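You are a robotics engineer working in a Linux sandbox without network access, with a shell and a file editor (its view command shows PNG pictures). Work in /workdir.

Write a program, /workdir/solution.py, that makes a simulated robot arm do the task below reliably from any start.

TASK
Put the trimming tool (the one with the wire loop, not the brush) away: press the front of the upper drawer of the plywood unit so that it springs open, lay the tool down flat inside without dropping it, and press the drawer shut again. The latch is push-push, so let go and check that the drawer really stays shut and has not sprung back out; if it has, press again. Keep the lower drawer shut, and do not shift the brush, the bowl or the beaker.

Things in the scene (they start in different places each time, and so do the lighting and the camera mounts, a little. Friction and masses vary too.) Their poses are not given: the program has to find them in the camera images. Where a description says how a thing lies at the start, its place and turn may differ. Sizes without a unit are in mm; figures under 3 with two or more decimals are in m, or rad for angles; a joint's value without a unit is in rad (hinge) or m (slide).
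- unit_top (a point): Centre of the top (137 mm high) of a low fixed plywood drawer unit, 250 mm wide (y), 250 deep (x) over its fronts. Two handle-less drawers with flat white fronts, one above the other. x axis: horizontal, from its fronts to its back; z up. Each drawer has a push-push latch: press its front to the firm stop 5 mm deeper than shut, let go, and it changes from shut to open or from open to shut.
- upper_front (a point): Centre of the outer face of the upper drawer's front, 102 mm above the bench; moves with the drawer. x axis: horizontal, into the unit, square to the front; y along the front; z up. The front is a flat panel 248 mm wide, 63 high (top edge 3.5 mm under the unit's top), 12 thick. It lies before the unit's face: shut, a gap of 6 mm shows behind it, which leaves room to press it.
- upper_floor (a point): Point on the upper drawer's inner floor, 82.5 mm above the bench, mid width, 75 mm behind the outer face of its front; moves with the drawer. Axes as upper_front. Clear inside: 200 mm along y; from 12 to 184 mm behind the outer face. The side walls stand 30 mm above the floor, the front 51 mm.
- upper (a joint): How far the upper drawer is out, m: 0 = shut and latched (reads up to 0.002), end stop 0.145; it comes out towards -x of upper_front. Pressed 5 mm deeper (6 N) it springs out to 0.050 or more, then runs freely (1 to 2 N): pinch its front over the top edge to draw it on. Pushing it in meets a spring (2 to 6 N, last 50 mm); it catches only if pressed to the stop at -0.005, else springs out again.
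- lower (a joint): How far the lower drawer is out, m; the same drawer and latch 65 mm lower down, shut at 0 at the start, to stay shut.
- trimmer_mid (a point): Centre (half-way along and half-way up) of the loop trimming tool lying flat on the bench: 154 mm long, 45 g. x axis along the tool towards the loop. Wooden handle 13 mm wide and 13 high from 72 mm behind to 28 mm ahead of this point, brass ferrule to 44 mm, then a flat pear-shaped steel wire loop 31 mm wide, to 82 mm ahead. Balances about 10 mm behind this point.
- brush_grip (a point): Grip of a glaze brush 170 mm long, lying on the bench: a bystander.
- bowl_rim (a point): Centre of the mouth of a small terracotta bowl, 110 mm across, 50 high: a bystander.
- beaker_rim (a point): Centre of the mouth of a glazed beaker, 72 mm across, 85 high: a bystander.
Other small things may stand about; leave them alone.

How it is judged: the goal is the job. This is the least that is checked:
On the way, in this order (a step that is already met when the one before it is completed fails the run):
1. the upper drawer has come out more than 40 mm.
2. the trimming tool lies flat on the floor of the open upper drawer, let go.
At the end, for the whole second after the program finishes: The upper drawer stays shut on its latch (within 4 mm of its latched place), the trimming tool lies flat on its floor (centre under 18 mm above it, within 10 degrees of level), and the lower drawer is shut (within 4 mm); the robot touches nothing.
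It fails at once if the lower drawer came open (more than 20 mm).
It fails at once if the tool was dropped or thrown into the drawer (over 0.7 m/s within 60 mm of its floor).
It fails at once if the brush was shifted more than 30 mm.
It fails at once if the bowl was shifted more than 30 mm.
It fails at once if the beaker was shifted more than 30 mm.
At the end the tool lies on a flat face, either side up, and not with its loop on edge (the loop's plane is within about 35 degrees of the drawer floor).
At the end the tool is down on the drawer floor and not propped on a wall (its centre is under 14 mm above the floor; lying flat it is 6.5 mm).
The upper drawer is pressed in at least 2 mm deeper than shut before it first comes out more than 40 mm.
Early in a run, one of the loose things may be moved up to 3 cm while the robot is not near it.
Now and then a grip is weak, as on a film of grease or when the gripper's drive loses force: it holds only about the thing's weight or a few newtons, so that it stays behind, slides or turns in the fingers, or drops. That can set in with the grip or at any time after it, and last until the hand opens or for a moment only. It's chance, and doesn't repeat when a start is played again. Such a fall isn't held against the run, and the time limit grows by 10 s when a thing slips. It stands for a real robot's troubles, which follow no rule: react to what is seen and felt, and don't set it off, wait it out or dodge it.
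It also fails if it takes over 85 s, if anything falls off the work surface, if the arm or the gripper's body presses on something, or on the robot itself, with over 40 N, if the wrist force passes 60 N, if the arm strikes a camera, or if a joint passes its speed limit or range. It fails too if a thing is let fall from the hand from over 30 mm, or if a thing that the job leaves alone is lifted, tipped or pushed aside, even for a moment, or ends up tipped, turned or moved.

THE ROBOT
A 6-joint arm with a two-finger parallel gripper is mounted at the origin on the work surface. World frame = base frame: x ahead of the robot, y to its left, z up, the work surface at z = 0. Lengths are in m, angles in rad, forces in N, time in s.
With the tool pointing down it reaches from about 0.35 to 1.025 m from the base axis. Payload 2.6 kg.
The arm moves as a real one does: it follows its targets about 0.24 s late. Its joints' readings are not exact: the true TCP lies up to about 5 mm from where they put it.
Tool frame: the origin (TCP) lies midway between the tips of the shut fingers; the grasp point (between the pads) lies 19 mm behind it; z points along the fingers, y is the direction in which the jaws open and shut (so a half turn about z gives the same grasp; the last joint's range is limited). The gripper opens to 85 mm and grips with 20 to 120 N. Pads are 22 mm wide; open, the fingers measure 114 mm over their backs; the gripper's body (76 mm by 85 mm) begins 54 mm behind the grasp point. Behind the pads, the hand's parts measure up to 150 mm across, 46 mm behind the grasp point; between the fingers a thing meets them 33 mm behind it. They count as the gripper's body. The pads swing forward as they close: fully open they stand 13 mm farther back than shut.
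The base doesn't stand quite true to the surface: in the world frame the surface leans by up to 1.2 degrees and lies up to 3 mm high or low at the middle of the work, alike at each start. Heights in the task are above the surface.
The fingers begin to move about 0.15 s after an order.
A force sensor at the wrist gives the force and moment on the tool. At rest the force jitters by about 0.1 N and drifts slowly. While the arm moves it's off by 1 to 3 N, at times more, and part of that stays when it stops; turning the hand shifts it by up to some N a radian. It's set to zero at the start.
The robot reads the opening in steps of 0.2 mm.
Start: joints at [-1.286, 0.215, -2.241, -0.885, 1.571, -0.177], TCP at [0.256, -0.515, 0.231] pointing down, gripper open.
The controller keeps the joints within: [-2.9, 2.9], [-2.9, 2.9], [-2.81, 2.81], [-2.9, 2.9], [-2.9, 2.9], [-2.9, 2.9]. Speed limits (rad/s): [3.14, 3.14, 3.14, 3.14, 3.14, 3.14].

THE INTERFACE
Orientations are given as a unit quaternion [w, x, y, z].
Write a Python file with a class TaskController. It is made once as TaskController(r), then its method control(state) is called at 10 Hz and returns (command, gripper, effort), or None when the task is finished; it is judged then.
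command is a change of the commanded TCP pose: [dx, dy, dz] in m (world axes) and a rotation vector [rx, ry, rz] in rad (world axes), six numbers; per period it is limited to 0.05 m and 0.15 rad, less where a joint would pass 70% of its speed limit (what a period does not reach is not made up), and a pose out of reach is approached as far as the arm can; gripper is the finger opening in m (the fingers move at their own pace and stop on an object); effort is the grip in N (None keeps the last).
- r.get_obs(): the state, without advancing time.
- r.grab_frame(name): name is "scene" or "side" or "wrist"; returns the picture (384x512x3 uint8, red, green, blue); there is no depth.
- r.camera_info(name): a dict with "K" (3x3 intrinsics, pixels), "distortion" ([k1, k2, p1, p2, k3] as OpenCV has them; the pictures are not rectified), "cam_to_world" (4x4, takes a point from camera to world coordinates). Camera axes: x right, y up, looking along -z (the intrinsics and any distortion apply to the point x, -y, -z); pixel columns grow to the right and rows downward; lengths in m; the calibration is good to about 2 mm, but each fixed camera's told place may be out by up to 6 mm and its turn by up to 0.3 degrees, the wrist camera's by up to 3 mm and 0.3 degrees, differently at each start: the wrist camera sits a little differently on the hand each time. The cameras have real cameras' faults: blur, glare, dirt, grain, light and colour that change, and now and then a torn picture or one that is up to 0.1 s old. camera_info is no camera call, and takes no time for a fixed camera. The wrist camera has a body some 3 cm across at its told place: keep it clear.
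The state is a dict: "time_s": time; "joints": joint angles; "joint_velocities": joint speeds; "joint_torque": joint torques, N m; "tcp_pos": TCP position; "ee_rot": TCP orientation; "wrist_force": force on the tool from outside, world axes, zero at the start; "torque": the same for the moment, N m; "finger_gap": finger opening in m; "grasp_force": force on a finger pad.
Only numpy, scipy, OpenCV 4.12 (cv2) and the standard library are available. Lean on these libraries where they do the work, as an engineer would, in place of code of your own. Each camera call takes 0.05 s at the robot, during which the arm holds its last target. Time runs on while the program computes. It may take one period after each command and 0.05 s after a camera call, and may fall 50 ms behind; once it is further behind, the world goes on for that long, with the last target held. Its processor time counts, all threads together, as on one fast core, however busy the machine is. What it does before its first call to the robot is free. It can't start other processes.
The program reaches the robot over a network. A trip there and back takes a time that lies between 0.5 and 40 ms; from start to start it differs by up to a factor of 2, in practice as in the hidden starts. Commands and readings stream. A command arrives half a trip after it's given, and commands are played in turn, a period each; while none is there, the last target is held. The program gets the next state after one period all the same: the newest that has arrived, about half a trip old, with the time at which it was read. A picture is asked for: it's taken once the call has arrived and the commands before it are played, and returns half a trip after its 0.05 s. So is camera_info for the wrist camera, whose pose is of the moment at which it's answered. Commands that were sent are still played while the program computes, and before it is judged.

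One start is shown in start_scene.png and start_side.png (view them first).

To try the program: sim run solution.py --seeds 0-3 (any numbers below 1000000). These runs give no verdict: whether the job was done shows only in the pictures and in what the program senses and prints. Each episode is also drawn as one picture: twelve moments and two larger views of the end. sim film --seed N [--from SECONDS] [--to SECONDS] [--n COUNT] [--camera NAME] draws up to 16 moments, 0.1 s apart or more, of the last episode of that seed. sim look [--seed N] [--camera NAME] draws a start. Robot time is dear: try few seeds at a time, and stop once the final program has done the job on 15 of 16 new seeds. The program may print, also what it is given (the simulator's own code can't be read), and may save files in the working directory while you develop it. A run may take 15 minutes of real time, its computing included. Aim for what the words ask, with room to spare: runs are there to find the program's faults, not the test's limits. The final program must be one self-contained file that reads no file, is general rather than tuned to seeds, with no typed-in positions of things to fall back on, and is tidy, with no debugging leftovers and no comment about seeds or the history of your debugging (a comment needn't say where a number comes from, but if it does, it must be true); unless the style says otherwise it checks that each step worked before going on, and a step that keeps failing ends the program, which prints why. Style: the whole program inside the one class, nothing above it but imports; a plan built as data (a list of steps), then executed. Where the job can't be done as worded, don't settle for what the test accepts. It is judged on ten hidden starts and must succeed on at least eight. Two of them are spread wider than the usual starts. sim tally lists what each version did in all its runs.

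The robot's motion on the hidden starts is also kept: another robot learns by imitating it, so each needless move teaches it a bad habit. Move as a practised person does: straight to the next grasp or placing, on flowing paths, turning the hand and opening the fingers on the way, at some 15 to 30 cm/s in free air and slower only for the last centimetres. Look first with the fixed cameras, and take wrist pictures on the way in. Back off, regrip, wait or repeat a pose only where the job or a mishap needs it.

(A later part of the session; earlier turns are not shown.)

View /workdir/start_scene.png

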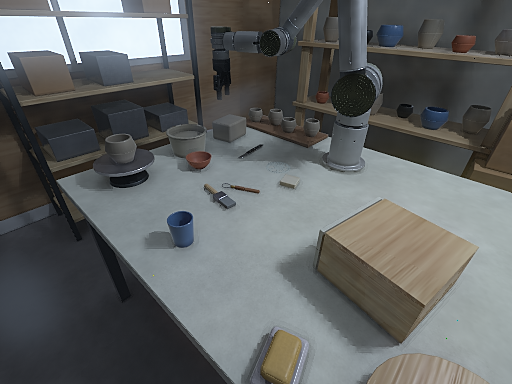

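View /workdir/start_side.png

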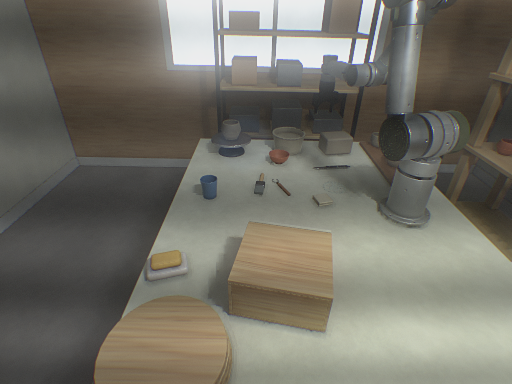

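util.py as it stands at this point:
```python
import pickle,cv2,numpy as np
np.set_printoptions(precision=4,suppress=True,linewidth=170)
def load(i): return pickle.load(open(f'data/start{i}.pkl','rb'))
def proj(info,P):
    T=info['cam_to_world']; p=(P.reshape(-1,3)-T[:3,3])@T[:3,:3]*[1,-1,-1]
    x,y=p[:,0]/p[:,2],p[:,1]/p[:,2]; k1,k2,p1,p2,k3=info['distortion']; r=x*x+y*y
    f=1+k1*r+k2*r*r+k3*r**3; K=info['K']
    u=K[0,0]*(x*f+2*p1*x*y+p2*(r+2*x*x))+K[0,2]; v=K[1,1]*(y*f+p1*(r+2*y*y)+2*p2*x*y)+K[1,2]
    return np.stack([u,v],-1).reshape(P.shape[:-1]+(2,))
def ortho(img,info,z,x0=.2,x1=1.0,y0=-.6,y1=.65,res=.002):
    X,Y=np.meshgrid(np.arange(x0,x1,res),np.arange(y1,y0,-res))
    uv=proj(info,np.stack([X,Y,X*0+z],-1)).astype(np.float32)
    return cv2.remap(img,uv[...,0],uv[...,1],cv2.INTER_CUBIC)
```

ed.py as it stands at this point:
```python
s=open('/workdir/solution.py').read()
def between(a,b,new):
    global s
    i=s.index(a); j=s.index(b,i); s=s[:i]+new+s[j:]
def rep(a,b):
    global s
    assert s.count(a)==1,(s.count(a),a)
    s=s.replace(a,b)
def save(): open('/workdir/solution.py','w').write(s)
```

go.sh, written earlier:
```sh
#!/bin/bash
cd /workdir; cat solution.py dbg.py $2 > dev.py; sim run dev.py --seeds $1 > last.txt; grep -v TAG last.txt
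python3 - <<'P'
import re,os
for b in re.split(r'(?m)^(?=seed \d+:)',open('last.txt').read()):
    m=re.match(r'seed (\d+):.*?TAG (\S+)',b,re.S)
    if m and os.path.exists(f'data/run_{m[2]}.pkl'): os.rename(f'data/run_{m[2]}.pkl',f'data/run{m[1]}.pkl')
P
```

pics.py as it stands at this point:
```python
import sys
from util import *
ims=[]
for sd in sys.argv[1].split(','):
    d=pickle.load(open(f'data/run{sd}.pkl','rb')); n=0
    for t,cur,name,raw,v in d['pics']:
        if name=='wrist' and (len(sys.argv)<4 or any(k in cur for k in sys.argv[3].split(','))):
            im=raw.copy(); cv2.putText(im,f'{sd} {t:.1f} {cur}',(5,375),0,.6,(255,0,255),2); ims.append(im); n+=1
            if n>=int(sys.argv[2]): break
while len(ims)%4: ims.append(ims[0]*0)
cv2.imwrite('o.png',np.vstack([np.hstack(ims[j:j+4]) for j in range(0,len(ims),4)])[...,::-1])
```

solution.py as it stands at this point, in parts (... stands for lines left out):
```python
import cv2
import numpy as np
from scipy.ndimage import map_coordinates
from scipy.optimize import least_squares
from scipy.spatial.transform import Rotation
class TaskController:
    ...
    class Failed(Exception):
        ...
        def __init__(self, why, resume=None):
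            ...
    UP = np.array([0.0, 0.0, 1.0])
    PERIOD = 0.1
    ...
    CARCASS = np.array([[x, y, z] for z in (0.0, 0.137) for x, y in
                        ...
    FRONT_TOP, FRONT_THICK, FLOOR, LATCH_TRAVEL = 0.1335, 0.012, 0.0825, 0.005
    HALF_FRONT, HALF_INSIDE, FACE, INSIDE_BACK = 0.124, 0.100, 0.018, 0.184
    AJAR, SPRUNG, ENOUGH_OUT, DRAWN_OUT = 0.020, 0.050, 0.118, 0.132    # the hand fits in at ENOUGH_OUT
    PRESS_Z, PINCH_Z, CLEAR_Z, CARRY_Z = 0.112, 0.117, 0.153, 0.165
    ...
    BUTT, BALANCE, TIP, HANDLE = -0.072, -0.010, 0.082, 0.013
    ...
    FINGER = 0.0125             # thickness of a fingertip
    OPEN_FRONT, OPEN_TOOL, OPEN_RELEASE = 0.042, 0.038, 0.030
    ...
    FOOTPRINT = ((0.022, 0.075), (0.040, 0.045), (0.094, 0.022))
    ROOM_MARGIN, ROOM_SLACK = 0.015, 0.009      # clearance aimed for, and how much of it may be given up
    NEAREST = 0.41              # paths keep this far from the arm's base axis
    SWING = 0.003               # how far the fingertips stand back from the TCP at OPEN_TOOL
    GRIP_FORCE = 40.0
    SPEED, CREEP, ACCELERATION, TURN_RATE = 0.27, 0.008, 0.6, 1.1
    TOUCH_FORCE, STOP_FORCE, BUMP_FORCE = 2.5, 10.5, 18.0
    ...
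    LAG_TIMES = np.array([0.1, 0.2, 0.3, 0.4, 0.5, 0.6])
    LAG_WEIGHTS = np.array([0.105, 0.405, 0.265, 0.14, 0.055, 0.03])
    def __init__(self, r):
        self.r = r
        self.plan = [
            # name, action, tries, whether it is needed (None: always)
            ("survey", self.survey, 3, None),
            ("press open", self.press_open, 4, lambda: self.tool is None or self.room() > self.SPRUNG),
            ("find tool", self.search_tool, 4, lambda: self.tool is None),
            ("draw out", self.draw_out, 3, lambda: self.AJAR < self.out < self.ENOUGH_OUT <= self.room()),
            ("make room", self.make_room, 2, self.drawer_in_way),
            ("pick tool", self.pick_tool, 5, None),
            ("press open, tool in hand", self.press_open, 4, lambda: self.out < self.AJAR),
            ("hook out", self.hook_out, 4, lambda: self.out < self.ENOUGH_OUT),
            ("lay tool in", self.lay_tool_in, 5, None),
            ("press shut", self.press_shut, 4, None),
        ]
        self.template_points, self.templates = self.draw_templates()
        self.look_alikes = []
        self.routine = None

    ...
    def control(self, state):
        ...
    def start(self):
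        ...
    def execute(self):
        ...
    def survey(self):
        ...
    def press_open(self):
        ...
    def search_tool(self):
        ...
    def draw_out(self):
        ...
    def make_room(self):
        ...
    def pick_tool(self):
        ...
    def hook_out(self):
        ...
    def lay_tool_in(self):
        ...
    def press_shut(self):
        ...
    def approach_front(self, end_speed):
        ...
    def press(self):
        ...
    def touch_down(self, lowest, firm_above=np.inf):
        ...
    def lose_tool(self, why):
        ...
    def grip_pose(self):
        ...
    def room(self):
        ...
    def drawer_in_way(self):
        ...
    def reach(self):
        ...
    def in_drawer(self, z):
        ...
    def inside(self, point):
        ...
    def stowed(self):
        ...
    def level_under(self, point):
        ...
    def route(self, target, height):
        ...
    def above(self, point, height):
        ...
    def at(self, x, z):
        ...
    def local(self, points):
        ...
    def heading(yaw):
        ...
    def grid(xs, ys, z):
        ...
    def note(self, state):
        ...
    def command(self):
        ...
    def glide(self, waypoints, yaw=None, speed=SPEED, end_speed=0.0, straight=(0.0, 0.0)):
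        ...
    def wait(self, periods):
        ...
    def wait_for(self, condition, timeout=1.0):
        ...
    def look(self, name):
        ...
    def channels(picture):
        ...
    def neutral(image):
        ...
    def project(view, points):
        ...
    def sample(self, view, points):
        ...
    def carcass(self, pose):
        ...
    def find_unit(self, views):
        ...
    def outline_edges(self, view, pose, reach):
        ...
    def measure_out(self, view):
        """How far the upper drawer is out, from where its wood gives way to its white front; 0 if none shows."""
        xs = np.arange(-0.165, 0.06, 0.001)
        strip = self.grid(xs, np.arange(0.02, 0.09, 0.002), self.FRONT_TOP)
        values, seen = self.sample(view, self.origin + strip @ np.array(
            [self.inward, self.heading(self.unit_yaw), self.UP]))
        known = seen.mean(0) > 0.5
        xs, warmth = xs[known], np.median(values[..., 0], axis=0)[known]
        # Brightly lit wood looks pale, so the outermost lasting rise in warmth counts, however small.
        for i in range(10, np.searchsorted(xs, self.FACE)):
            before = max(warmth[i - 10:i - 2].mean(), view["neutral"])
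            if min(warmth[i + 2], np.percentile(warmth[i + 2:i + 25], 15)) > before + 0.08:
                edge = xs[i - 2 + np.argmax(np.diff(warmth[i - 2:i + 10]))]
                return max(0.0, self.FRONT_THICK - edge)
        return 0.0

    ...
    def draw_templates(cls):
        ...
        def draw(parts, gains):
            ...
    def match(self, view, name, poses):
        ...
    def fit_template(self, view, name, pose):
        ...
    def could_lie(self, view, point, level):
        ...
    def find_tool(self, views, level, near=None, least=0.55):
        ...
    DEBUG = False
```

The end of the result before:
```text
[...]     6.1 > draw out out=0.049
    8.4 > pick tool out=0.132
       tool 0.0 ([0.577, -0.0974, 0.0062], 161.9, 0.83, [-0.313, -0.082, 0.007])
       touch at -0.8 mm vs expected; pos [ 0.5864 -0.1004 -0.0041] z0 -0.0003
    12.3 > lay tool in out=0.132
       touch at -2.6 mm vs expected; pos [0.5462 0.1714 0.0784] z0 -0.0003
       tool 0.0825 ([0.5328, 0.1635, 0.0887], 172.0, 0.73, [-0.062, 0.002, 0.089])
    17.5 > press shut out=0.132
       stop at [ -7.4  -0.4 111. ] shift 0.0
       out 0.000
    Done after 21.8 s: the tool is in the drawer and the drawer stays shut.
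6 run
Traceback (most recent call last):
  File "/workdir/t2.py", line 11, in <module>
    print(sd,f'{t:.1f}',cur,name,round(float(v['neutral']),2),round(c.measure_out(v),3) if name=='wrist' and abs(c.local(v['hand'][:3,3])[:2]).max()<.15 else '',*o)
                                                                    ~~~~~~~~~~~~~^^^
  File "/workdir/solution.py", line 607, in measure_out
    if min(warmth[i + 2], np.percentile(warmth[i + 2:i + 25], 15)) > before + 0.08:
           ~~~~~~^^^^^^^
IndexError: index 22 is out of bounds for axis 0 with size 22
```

```bash
cd /workdir; cat > plot.py <<'E'
import sys
from util import *
rows=[]
for sd in sys.argv[1].split(','):
    d=pickle.load(open(f'data/run{sd}.pkl','rb')); L=d['log']
    M=np.c_[d['inward'],np.cross([0,0,1],d['inward']),[0,0,1]]
    t=np.array([l[0]['time_s'] for l in L]); p=(np.array([l[0]['tcp_pos'] for l in L])-d['origin'])@M
    F=np.linalg.norm([l[0]['wrist_force'] for l in L],axis=1); gap=np.array([l[0]['finger_gap'] for l in L])
    v=np.r_[0,np.linalg.norm(np.diff(p,axis=0),axis=1)/np.diff(t)]
    im=np.full((400,1900,3),255,np.uint8)
    def pl(x,y,c): cv2.polylines(im,[np.c_[x,y].astype(np.int32)],False,c,1,cv2.LINE_AA)
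    for k in range(0,31): pl([k*40]*2,[0,400],(235,235,235))
    for k in range(4): pl([0,1200],[390-k*100]*2,(220,220,220))
    pl(t*40,390-v*1000,(255,0,0)); pl(t*40,390-F*5,(0,0,255)); pl(t*40,390-gap*2000,(0,160,0))
    X=lambda x:1800+np.array(x)*1600; Z=lambda z:390-np.array(z)*1600
    ok=p[:,0]>-.37; pl(X(p[ok,0]),Z(p[ok,2]),(0,0,0))
    for a in p[ok]: cv2.circle(im,(int(X(a[0])),int(Z(a[2]))),2,(0,0,0),-1)
    for o in (0,.05,.132): pl(X([-o,-o,.012-o,.012-o]),Z([.07,.1335,.1335,.0825]),(0,140,255))
    pl(X([.018,.018,.06]),Z([0,.137,.137]),(0,140,255)); cv2.putText(im,sd,(5,20),0,.7,(0,0,0),2)
    rows.append(im)
cv2.imwrite('o.png',np.vstack(rows))
E
python3 plot.py 7,56,53,30
```

View /workdir/o.png

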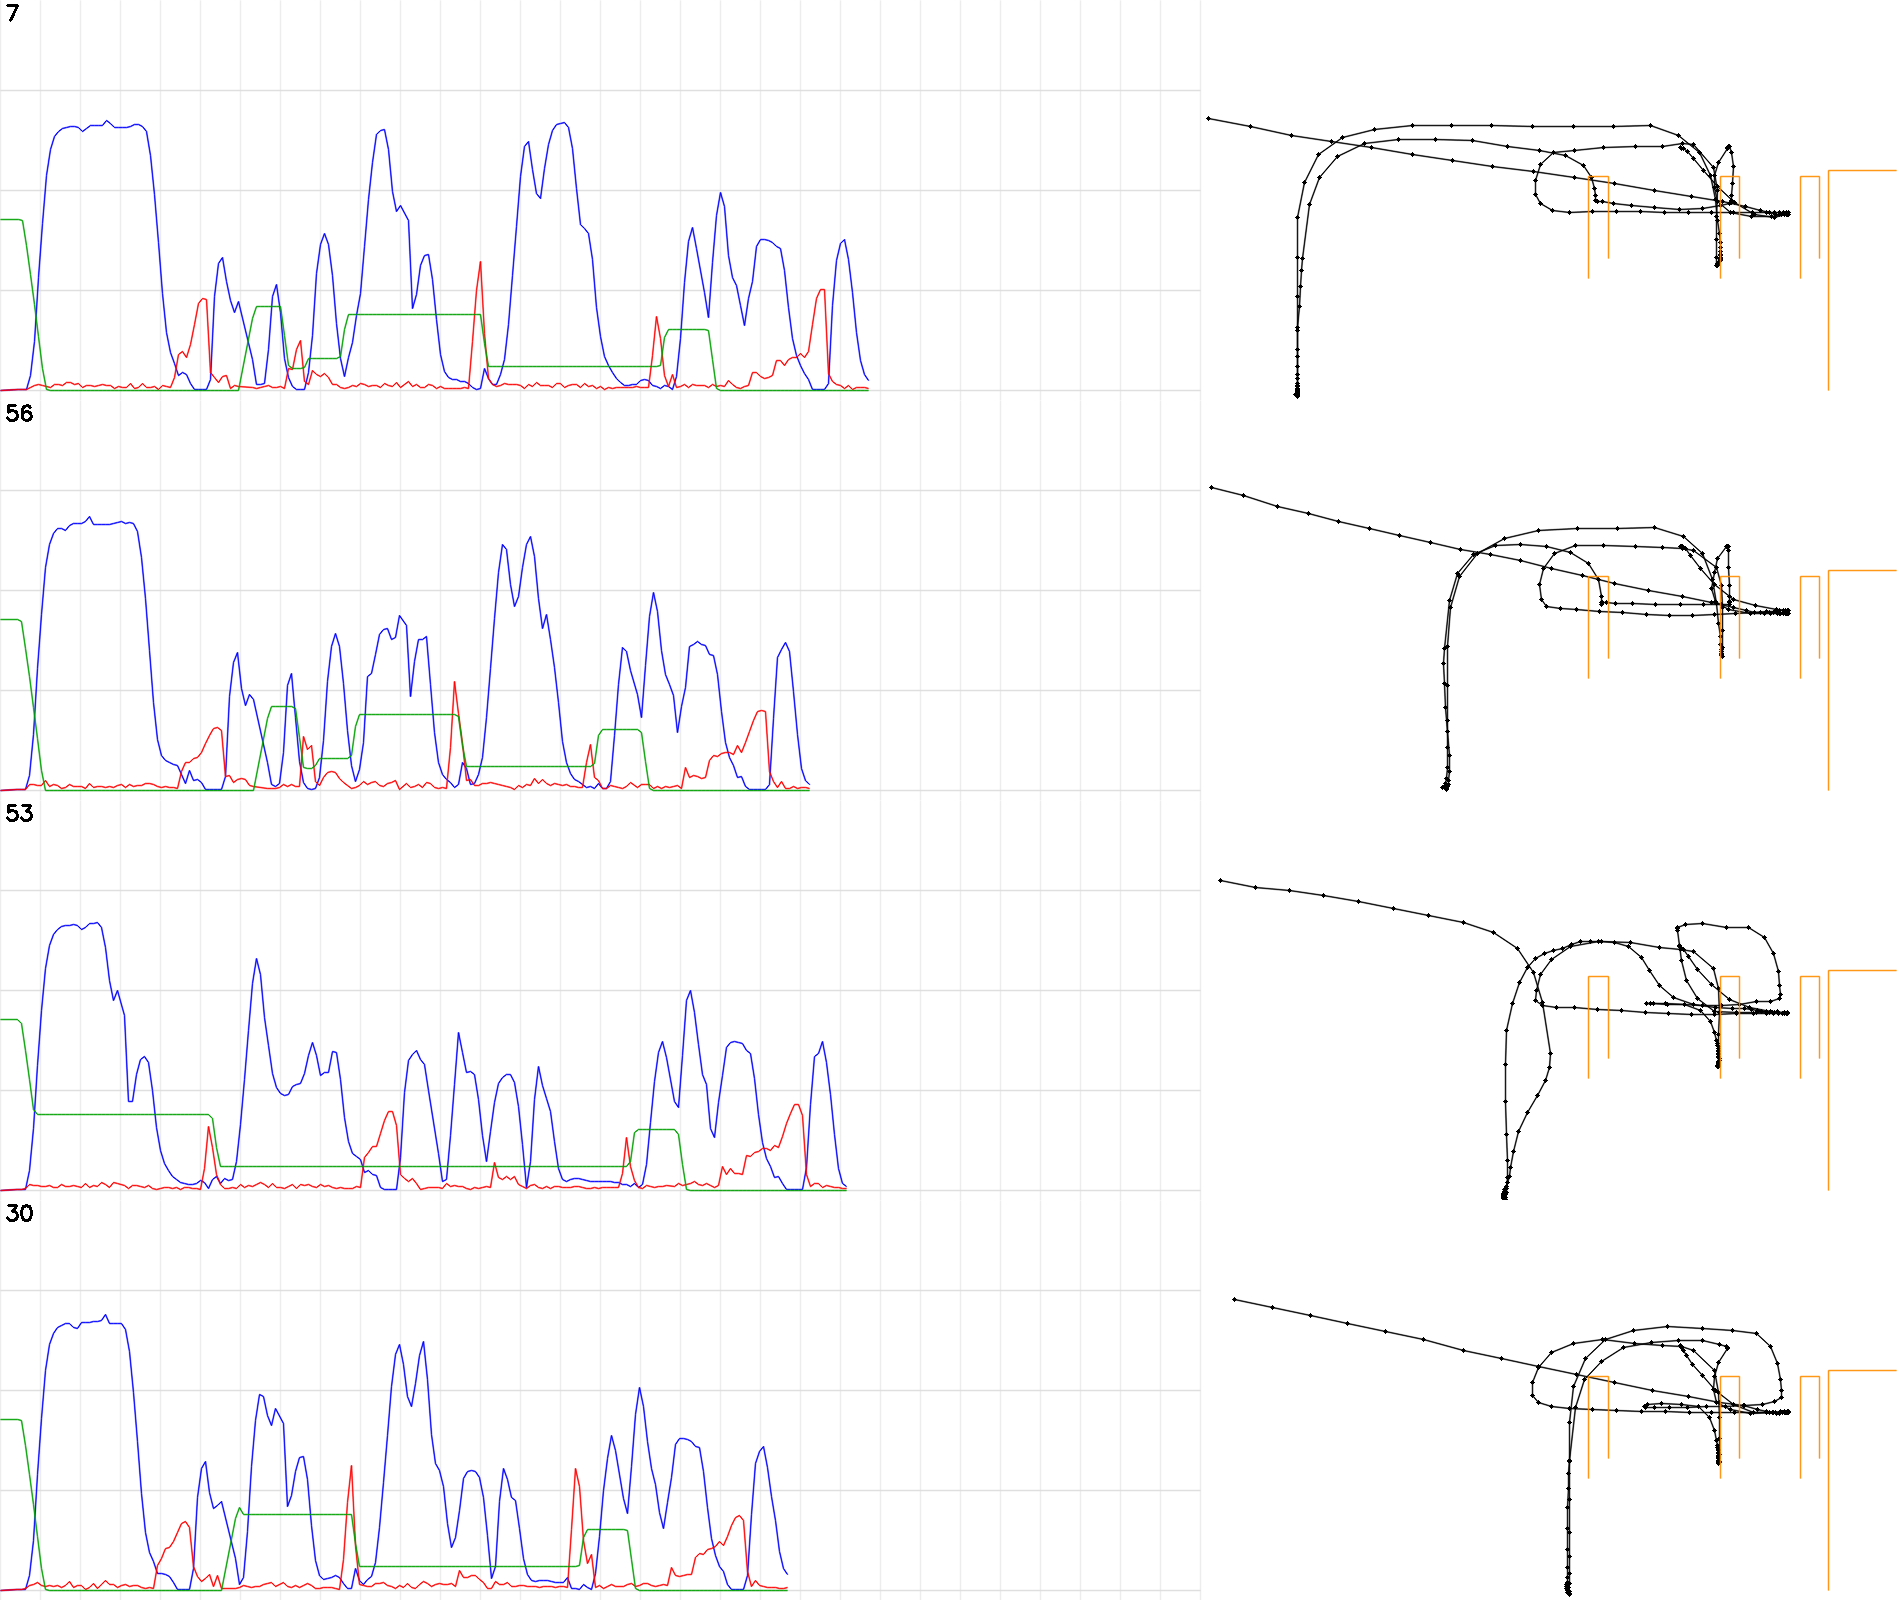

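```bash
cd /workdir; python3 - <<'E'
from ed import *
rep("for i in range(10, np.searchsorted(xs, self.FACE)):","for i in range(10, np.searchsorted(xs[:-25], self.FACE)):")
save()
E
cat > drop.py <<'E'

_B2=TaskController
class TaskController(_B2):
    n=None
    def control(s,st):
        c=super().control(st)
        if c is None: return c
        if s.n is None and s.holding and s.cur in('lay tool in','hook out'):
            x,y,z=s.local(s.position); k=int(round(float(s.tag.split('_')[0])*1e4))%4
            if [z>.1, x>-.19 and z>.12, x>-.155 and z>.12, x>-.1 and z>.12][k]:
                s.n=0; print('   FORCED DROP',k,s.local(s.position).round(3))
        if s.n is not None and s.n<2:
            s.n+=1; return c[0],.03,c[2]
        return c
E
./go.sh 5,6,8,9,14,15 drop.py | grep -v "stop at\|touch at"
```

```text
seed 5: ran (25.22 s, 0.24 s of it while the program computed)
  peaks (forces smoothed over 0.04 s; joint_speed as a share of its limit): {'wrist_N': 23.67, 'joint_speed': 0.4}
  printed:
    0.0 > survey out=0.000
       tool 0.0 ([0.4315, -0.2026, 0.0038], 317.6, 0.82, [-0.47, -0.008, 0.007])
    0.5 > press open out=0.000
       out 0.051
       tool 0.0 ([0.4017, -0.2039, 0.0038], 317.5, 0.77, [-0.475, 0.022, 0.007])
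    6.5 > draw out out=0.051
    8.6 > pick tool out=0.132
       tool 0.0 ([0.4022, -0.1997, 0.0038], 320.0, 0.79, [-0.47, 0.022, 0.007])
    12.8 > lay tool in out=0.132
       FORCED DROP 3 [-0.099  0.012  0.164]
       tool 0.0825 None
    18.5 s, lay tool in: the tool is not seen lying on the drawer's floor
    18.5 > find tool out=0.132
       tool 0.0 None
       tool 0.0825 ([0.4634, 0.1773, 0.0863], 353.0, 0.75, [-0.089, 0.005, 0.089])
       tool 0.137 None
    19.3 > press shut out=0.132
       out 0.001
    Done after 23.9 s: the tool is in the drawer and the drawer stays shut.
seed 6: ran (22.23 s, 0.26 s of it while the program computed)
  peaks (forces smoothed over 0.04 s; joint_speed as a share of its limit): {'wrist_N': 20.49, 'joint_speed': 0.36}
  printed:
    0.0 > survey out=0.000
       tool 0.0 ([0.4435, -0.1498, 0.0033], 18.8, 0.88, [-0.4, 0.009, 0.006])
    0.5 > press open out=0.000
       out 0.050
       tool 0.0 ([0.466, -0.1529, 0.0033], 19.3, 0.88, [-0.398, -0.013, 0.006])
    6.4 > draw out out=0.050
    8.6 > pick tool out=0.132
       tool 0.0 ([0.4575, -0.1544, 0.0033], 18.5, 0.79, [-0.401, -0.005, 0.006])
    12.4 > lay tool in out=0.132
       FORCED DROP 2 [-0.145  0.011  0.168]
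    15.1 s, lay tool in: the tool has slipped from the fingers
    15.1 > find tool out=0.132
       tool 0.0 None
       tool 0.0825 ([0.4689, 0.1715, 0.0858], 357.5, 0.57, [-0.075, 0.007, 0.089])
       tool 0.137 None
    16.2 > press shut out=0.132
       out 0.000
    Done after 20.9 s: the tool is in the drawer and the drawer stays shut.
seed 8: ran (23.74 s, 0.25 s of it while the program computed)
  peaks (forces smoothed over 0.04 s; joint_speed as a share of its limit): {'wrist_N': 16.0, 'joint_speed': 0.3}
  printed:
    0.0 > survey out=0.000
       tool 0.0 ([0.4261, -0.2388, 0.0045], 119.7, 0.82, [-0.472, 0.189, 0.007])
    0.5 > press open out=0.000
       out 0.049
       tool 0.0 ([0.4513, -0.225, 0.0045], 119.9, 0.82, [-0.463, 0.162, 0.007])
    6.8 > draw out out=0.049
    9.0 > pick tool out=0.132
       tool 0.0 ([0.4438, -0.2263, 0.0045], 122.0, 0.87, [-0.463, 0.17, 0.007])
    13.5 > lay tool in out=0.132
       FORCED DROP 2 [-0.137  0.028  0.167]
    16.6 s, lay tool in: the tool has slipped from the fingers
    16.6 > find tool out=0.132
       tool 0.0 None
       tool 0.0825 ([0.5398, 0.1824, 0.087], -173.0, 0.77, [-0.074, 0.011, 0.089])
       tool 0.137 None
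    17.8 > press shut out=0.132
       out 0.000
    Done after 22.4 s: the tool is in the drawer and the drawer stays shut.
seed 9: ran (34.59 s, 0.32 s of it while the program computed)
  peaks (forces smoothed over 0.04 s; joint_speed as a share of its limit): {'wrist_N': 23.43, 'joint_speed': 0.43}
  printed:
    0.0 > survey out=0.000
       tool 0.0 ([0.4899, -0.1211, 0.0037], 265.0, 0.89, [-0.267, 0.057, 0.006])
    0.5 > press open out=0.000
       out 0.052
       tool 0.0 ([0.5083, -0.1136, 0.0037], 265.8, 0.89, [-0.256, 0.038, 0.006])
    6.0 > draw out out=0.052
    8.2 > pick tool out=0.132
       tool 0.0 ([0.5071, -0.1213, 0.0037], 266.3, 0.76, [-0.263, 0.04, 0.007])
    12.3 > lay tool in out=0.132
       FORCED DROP 0 [-0.254  0.038  0.106]
    13.8 s, lay tool in: the tool has slipped from the fingers
    13.8 > find tool out=0.132
       tool 0.0 ([0.5089, -0.1038, 0.0037], 252.1, 0.79, [-0.246, 0.036, 0.007])
       tool 0.0825 None
       tool 0.137 None
    14.5 > pick tool out=0.132
       tool 0.0 ([0.5096, -0.0974, 0.0037], 251.7, 0.72, [-0.24, 0.034, 0.007])
    16.1 s, pick tool: the drawer is in the way
    16.1 > make room out=0.132
    18.8 > pick tool out=0.117
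       tool 0.0 ([0.5096, -0.0978, 0.0037], 251.6, 0.74, [-0.241, 0.034, 0.007])
    22.6 > hook out out=0.117
    25.7 > lay tool in out=0.132
       tool 0.0825 ([0.5194, 0.0864, 0.0862], -171.9, 0.75, [-0.06, -0.002, 0.089])
    29.0 > press shut out=0.132
       out 0.001
    Done after 33.3 s: the tool is in the drawer and the drawer stays shut.
seed 14: ran (27.51 s, 0.23 s of it while the program computed)
  peaks (forces smoothed over 0.04 s; joint_speed as a share of its limit): {'wrist_N': 21.99, 'joint_speed': 0.43}
  printed:
    0.0 > survey out=0.000
       tool 0.0 ([0.5546, -0.1078, 0.0055], 263.2, 0.87, [-0.347, 0.081, 0.007])
    0.5 > press open out=0.000
       out 0.050
       tool 0.0 ([0.5749, -0.1123, 0.0055], 262.6, 0.9, [-0.351, 0.062, 0.007])
    6.4 > draw out out=0.050
    8.6 > pick tool out=0.132
       tool 0.0 ([0.5697, -0.1217, 0.0055], 263.1, 0.87, [-0.359, 0.069, 0.007])
    12.9 > lay tool in out=0.132
       FORCED DROP 0 [-0.349  0.066  0.105]
    14.4 s, lay tool in: the tool has slipped from the fingers
    14.4 > find tool out=0.132
       tool 0.0 ([0.635, -0.1012, 0.0055], -136.7, 0.92, [-0.351, 0.001, 0.006])
       tool 0.0825 None
       tool 0.137 None
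    15.1 > pick tool out=0.132
       tool 0.0 ([0.6347, -0.1021, 0.0055], -136.7, 0.86, [-0.352, 0.002, 0.007])
    17.8 > lay tool in out=0.132
       tool 0.0825 ([0.5841, 0.1953, 0.088], -169.2, 0.68, [-0.05, -0.005, 0.089])
    21.8 > press shut out=0.132
       out 0.001
    Done after 26.2 s: the tool is in the drawer and the drawer stays shut.
seed 15: ran (22.88 s, 0.19 s of it while the program computed)
  peaks (forces smoothed over 0.04 s; joint_speed as a share of its limit): {'wrist_N': 25.64, 'joint_speed': 0.27}
  printed:
    0.0 > survey out=0.000
       tool 0.0 ([0.4714, -0.2789, 0.0018], -174.8, 0.86, [-0.528, -0.133, 0.006])
    0.4 > press open out=0.000
       out 0.047
       tool 0.0 None
    6.3 > draw out out=0.047
    8.6 > pick tool out=0.132
       tool 0.0 ([0.4881, -0.2667, 0.0018], -174.5, 0.85, [-0.51, -0.146, 0.006])
    12.9 > lay tool in out=0.132
       FORCED DROP 1 [-0.189 -0.052  0.165]
    15.9 s, lay tool in: the tool has slipped from the fingers
    15.9 > find tool out=0.132
       tool 0.0 None
       tool 0.0825 ([0.4828, 0.2001, 0.0843], 155.1, 0.68, [-0.059, -0.025, 0.089])
       tool 0.137 None
    16.9 > press shut out=0.132
       out 0.000
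    Done after 21.6 s: the tool is in the drawer and the drawer stays shut.
seed 5 drawn, picture: /workdir/pics/film_88_5.png
seed 6 drawn, picture: /workdir/pics/film_88_6.png
seed 8 drawn, picture: /workdir/pics/film_88_8.png
seed 9 drawn, picture: /workdir/pics/film_88_9.png
seed 14 drawn, picture: /workdir/pics/film_88_14.png
seed 15 drawn, picture: /workdir/pics/film_88_15.png
6 run
```

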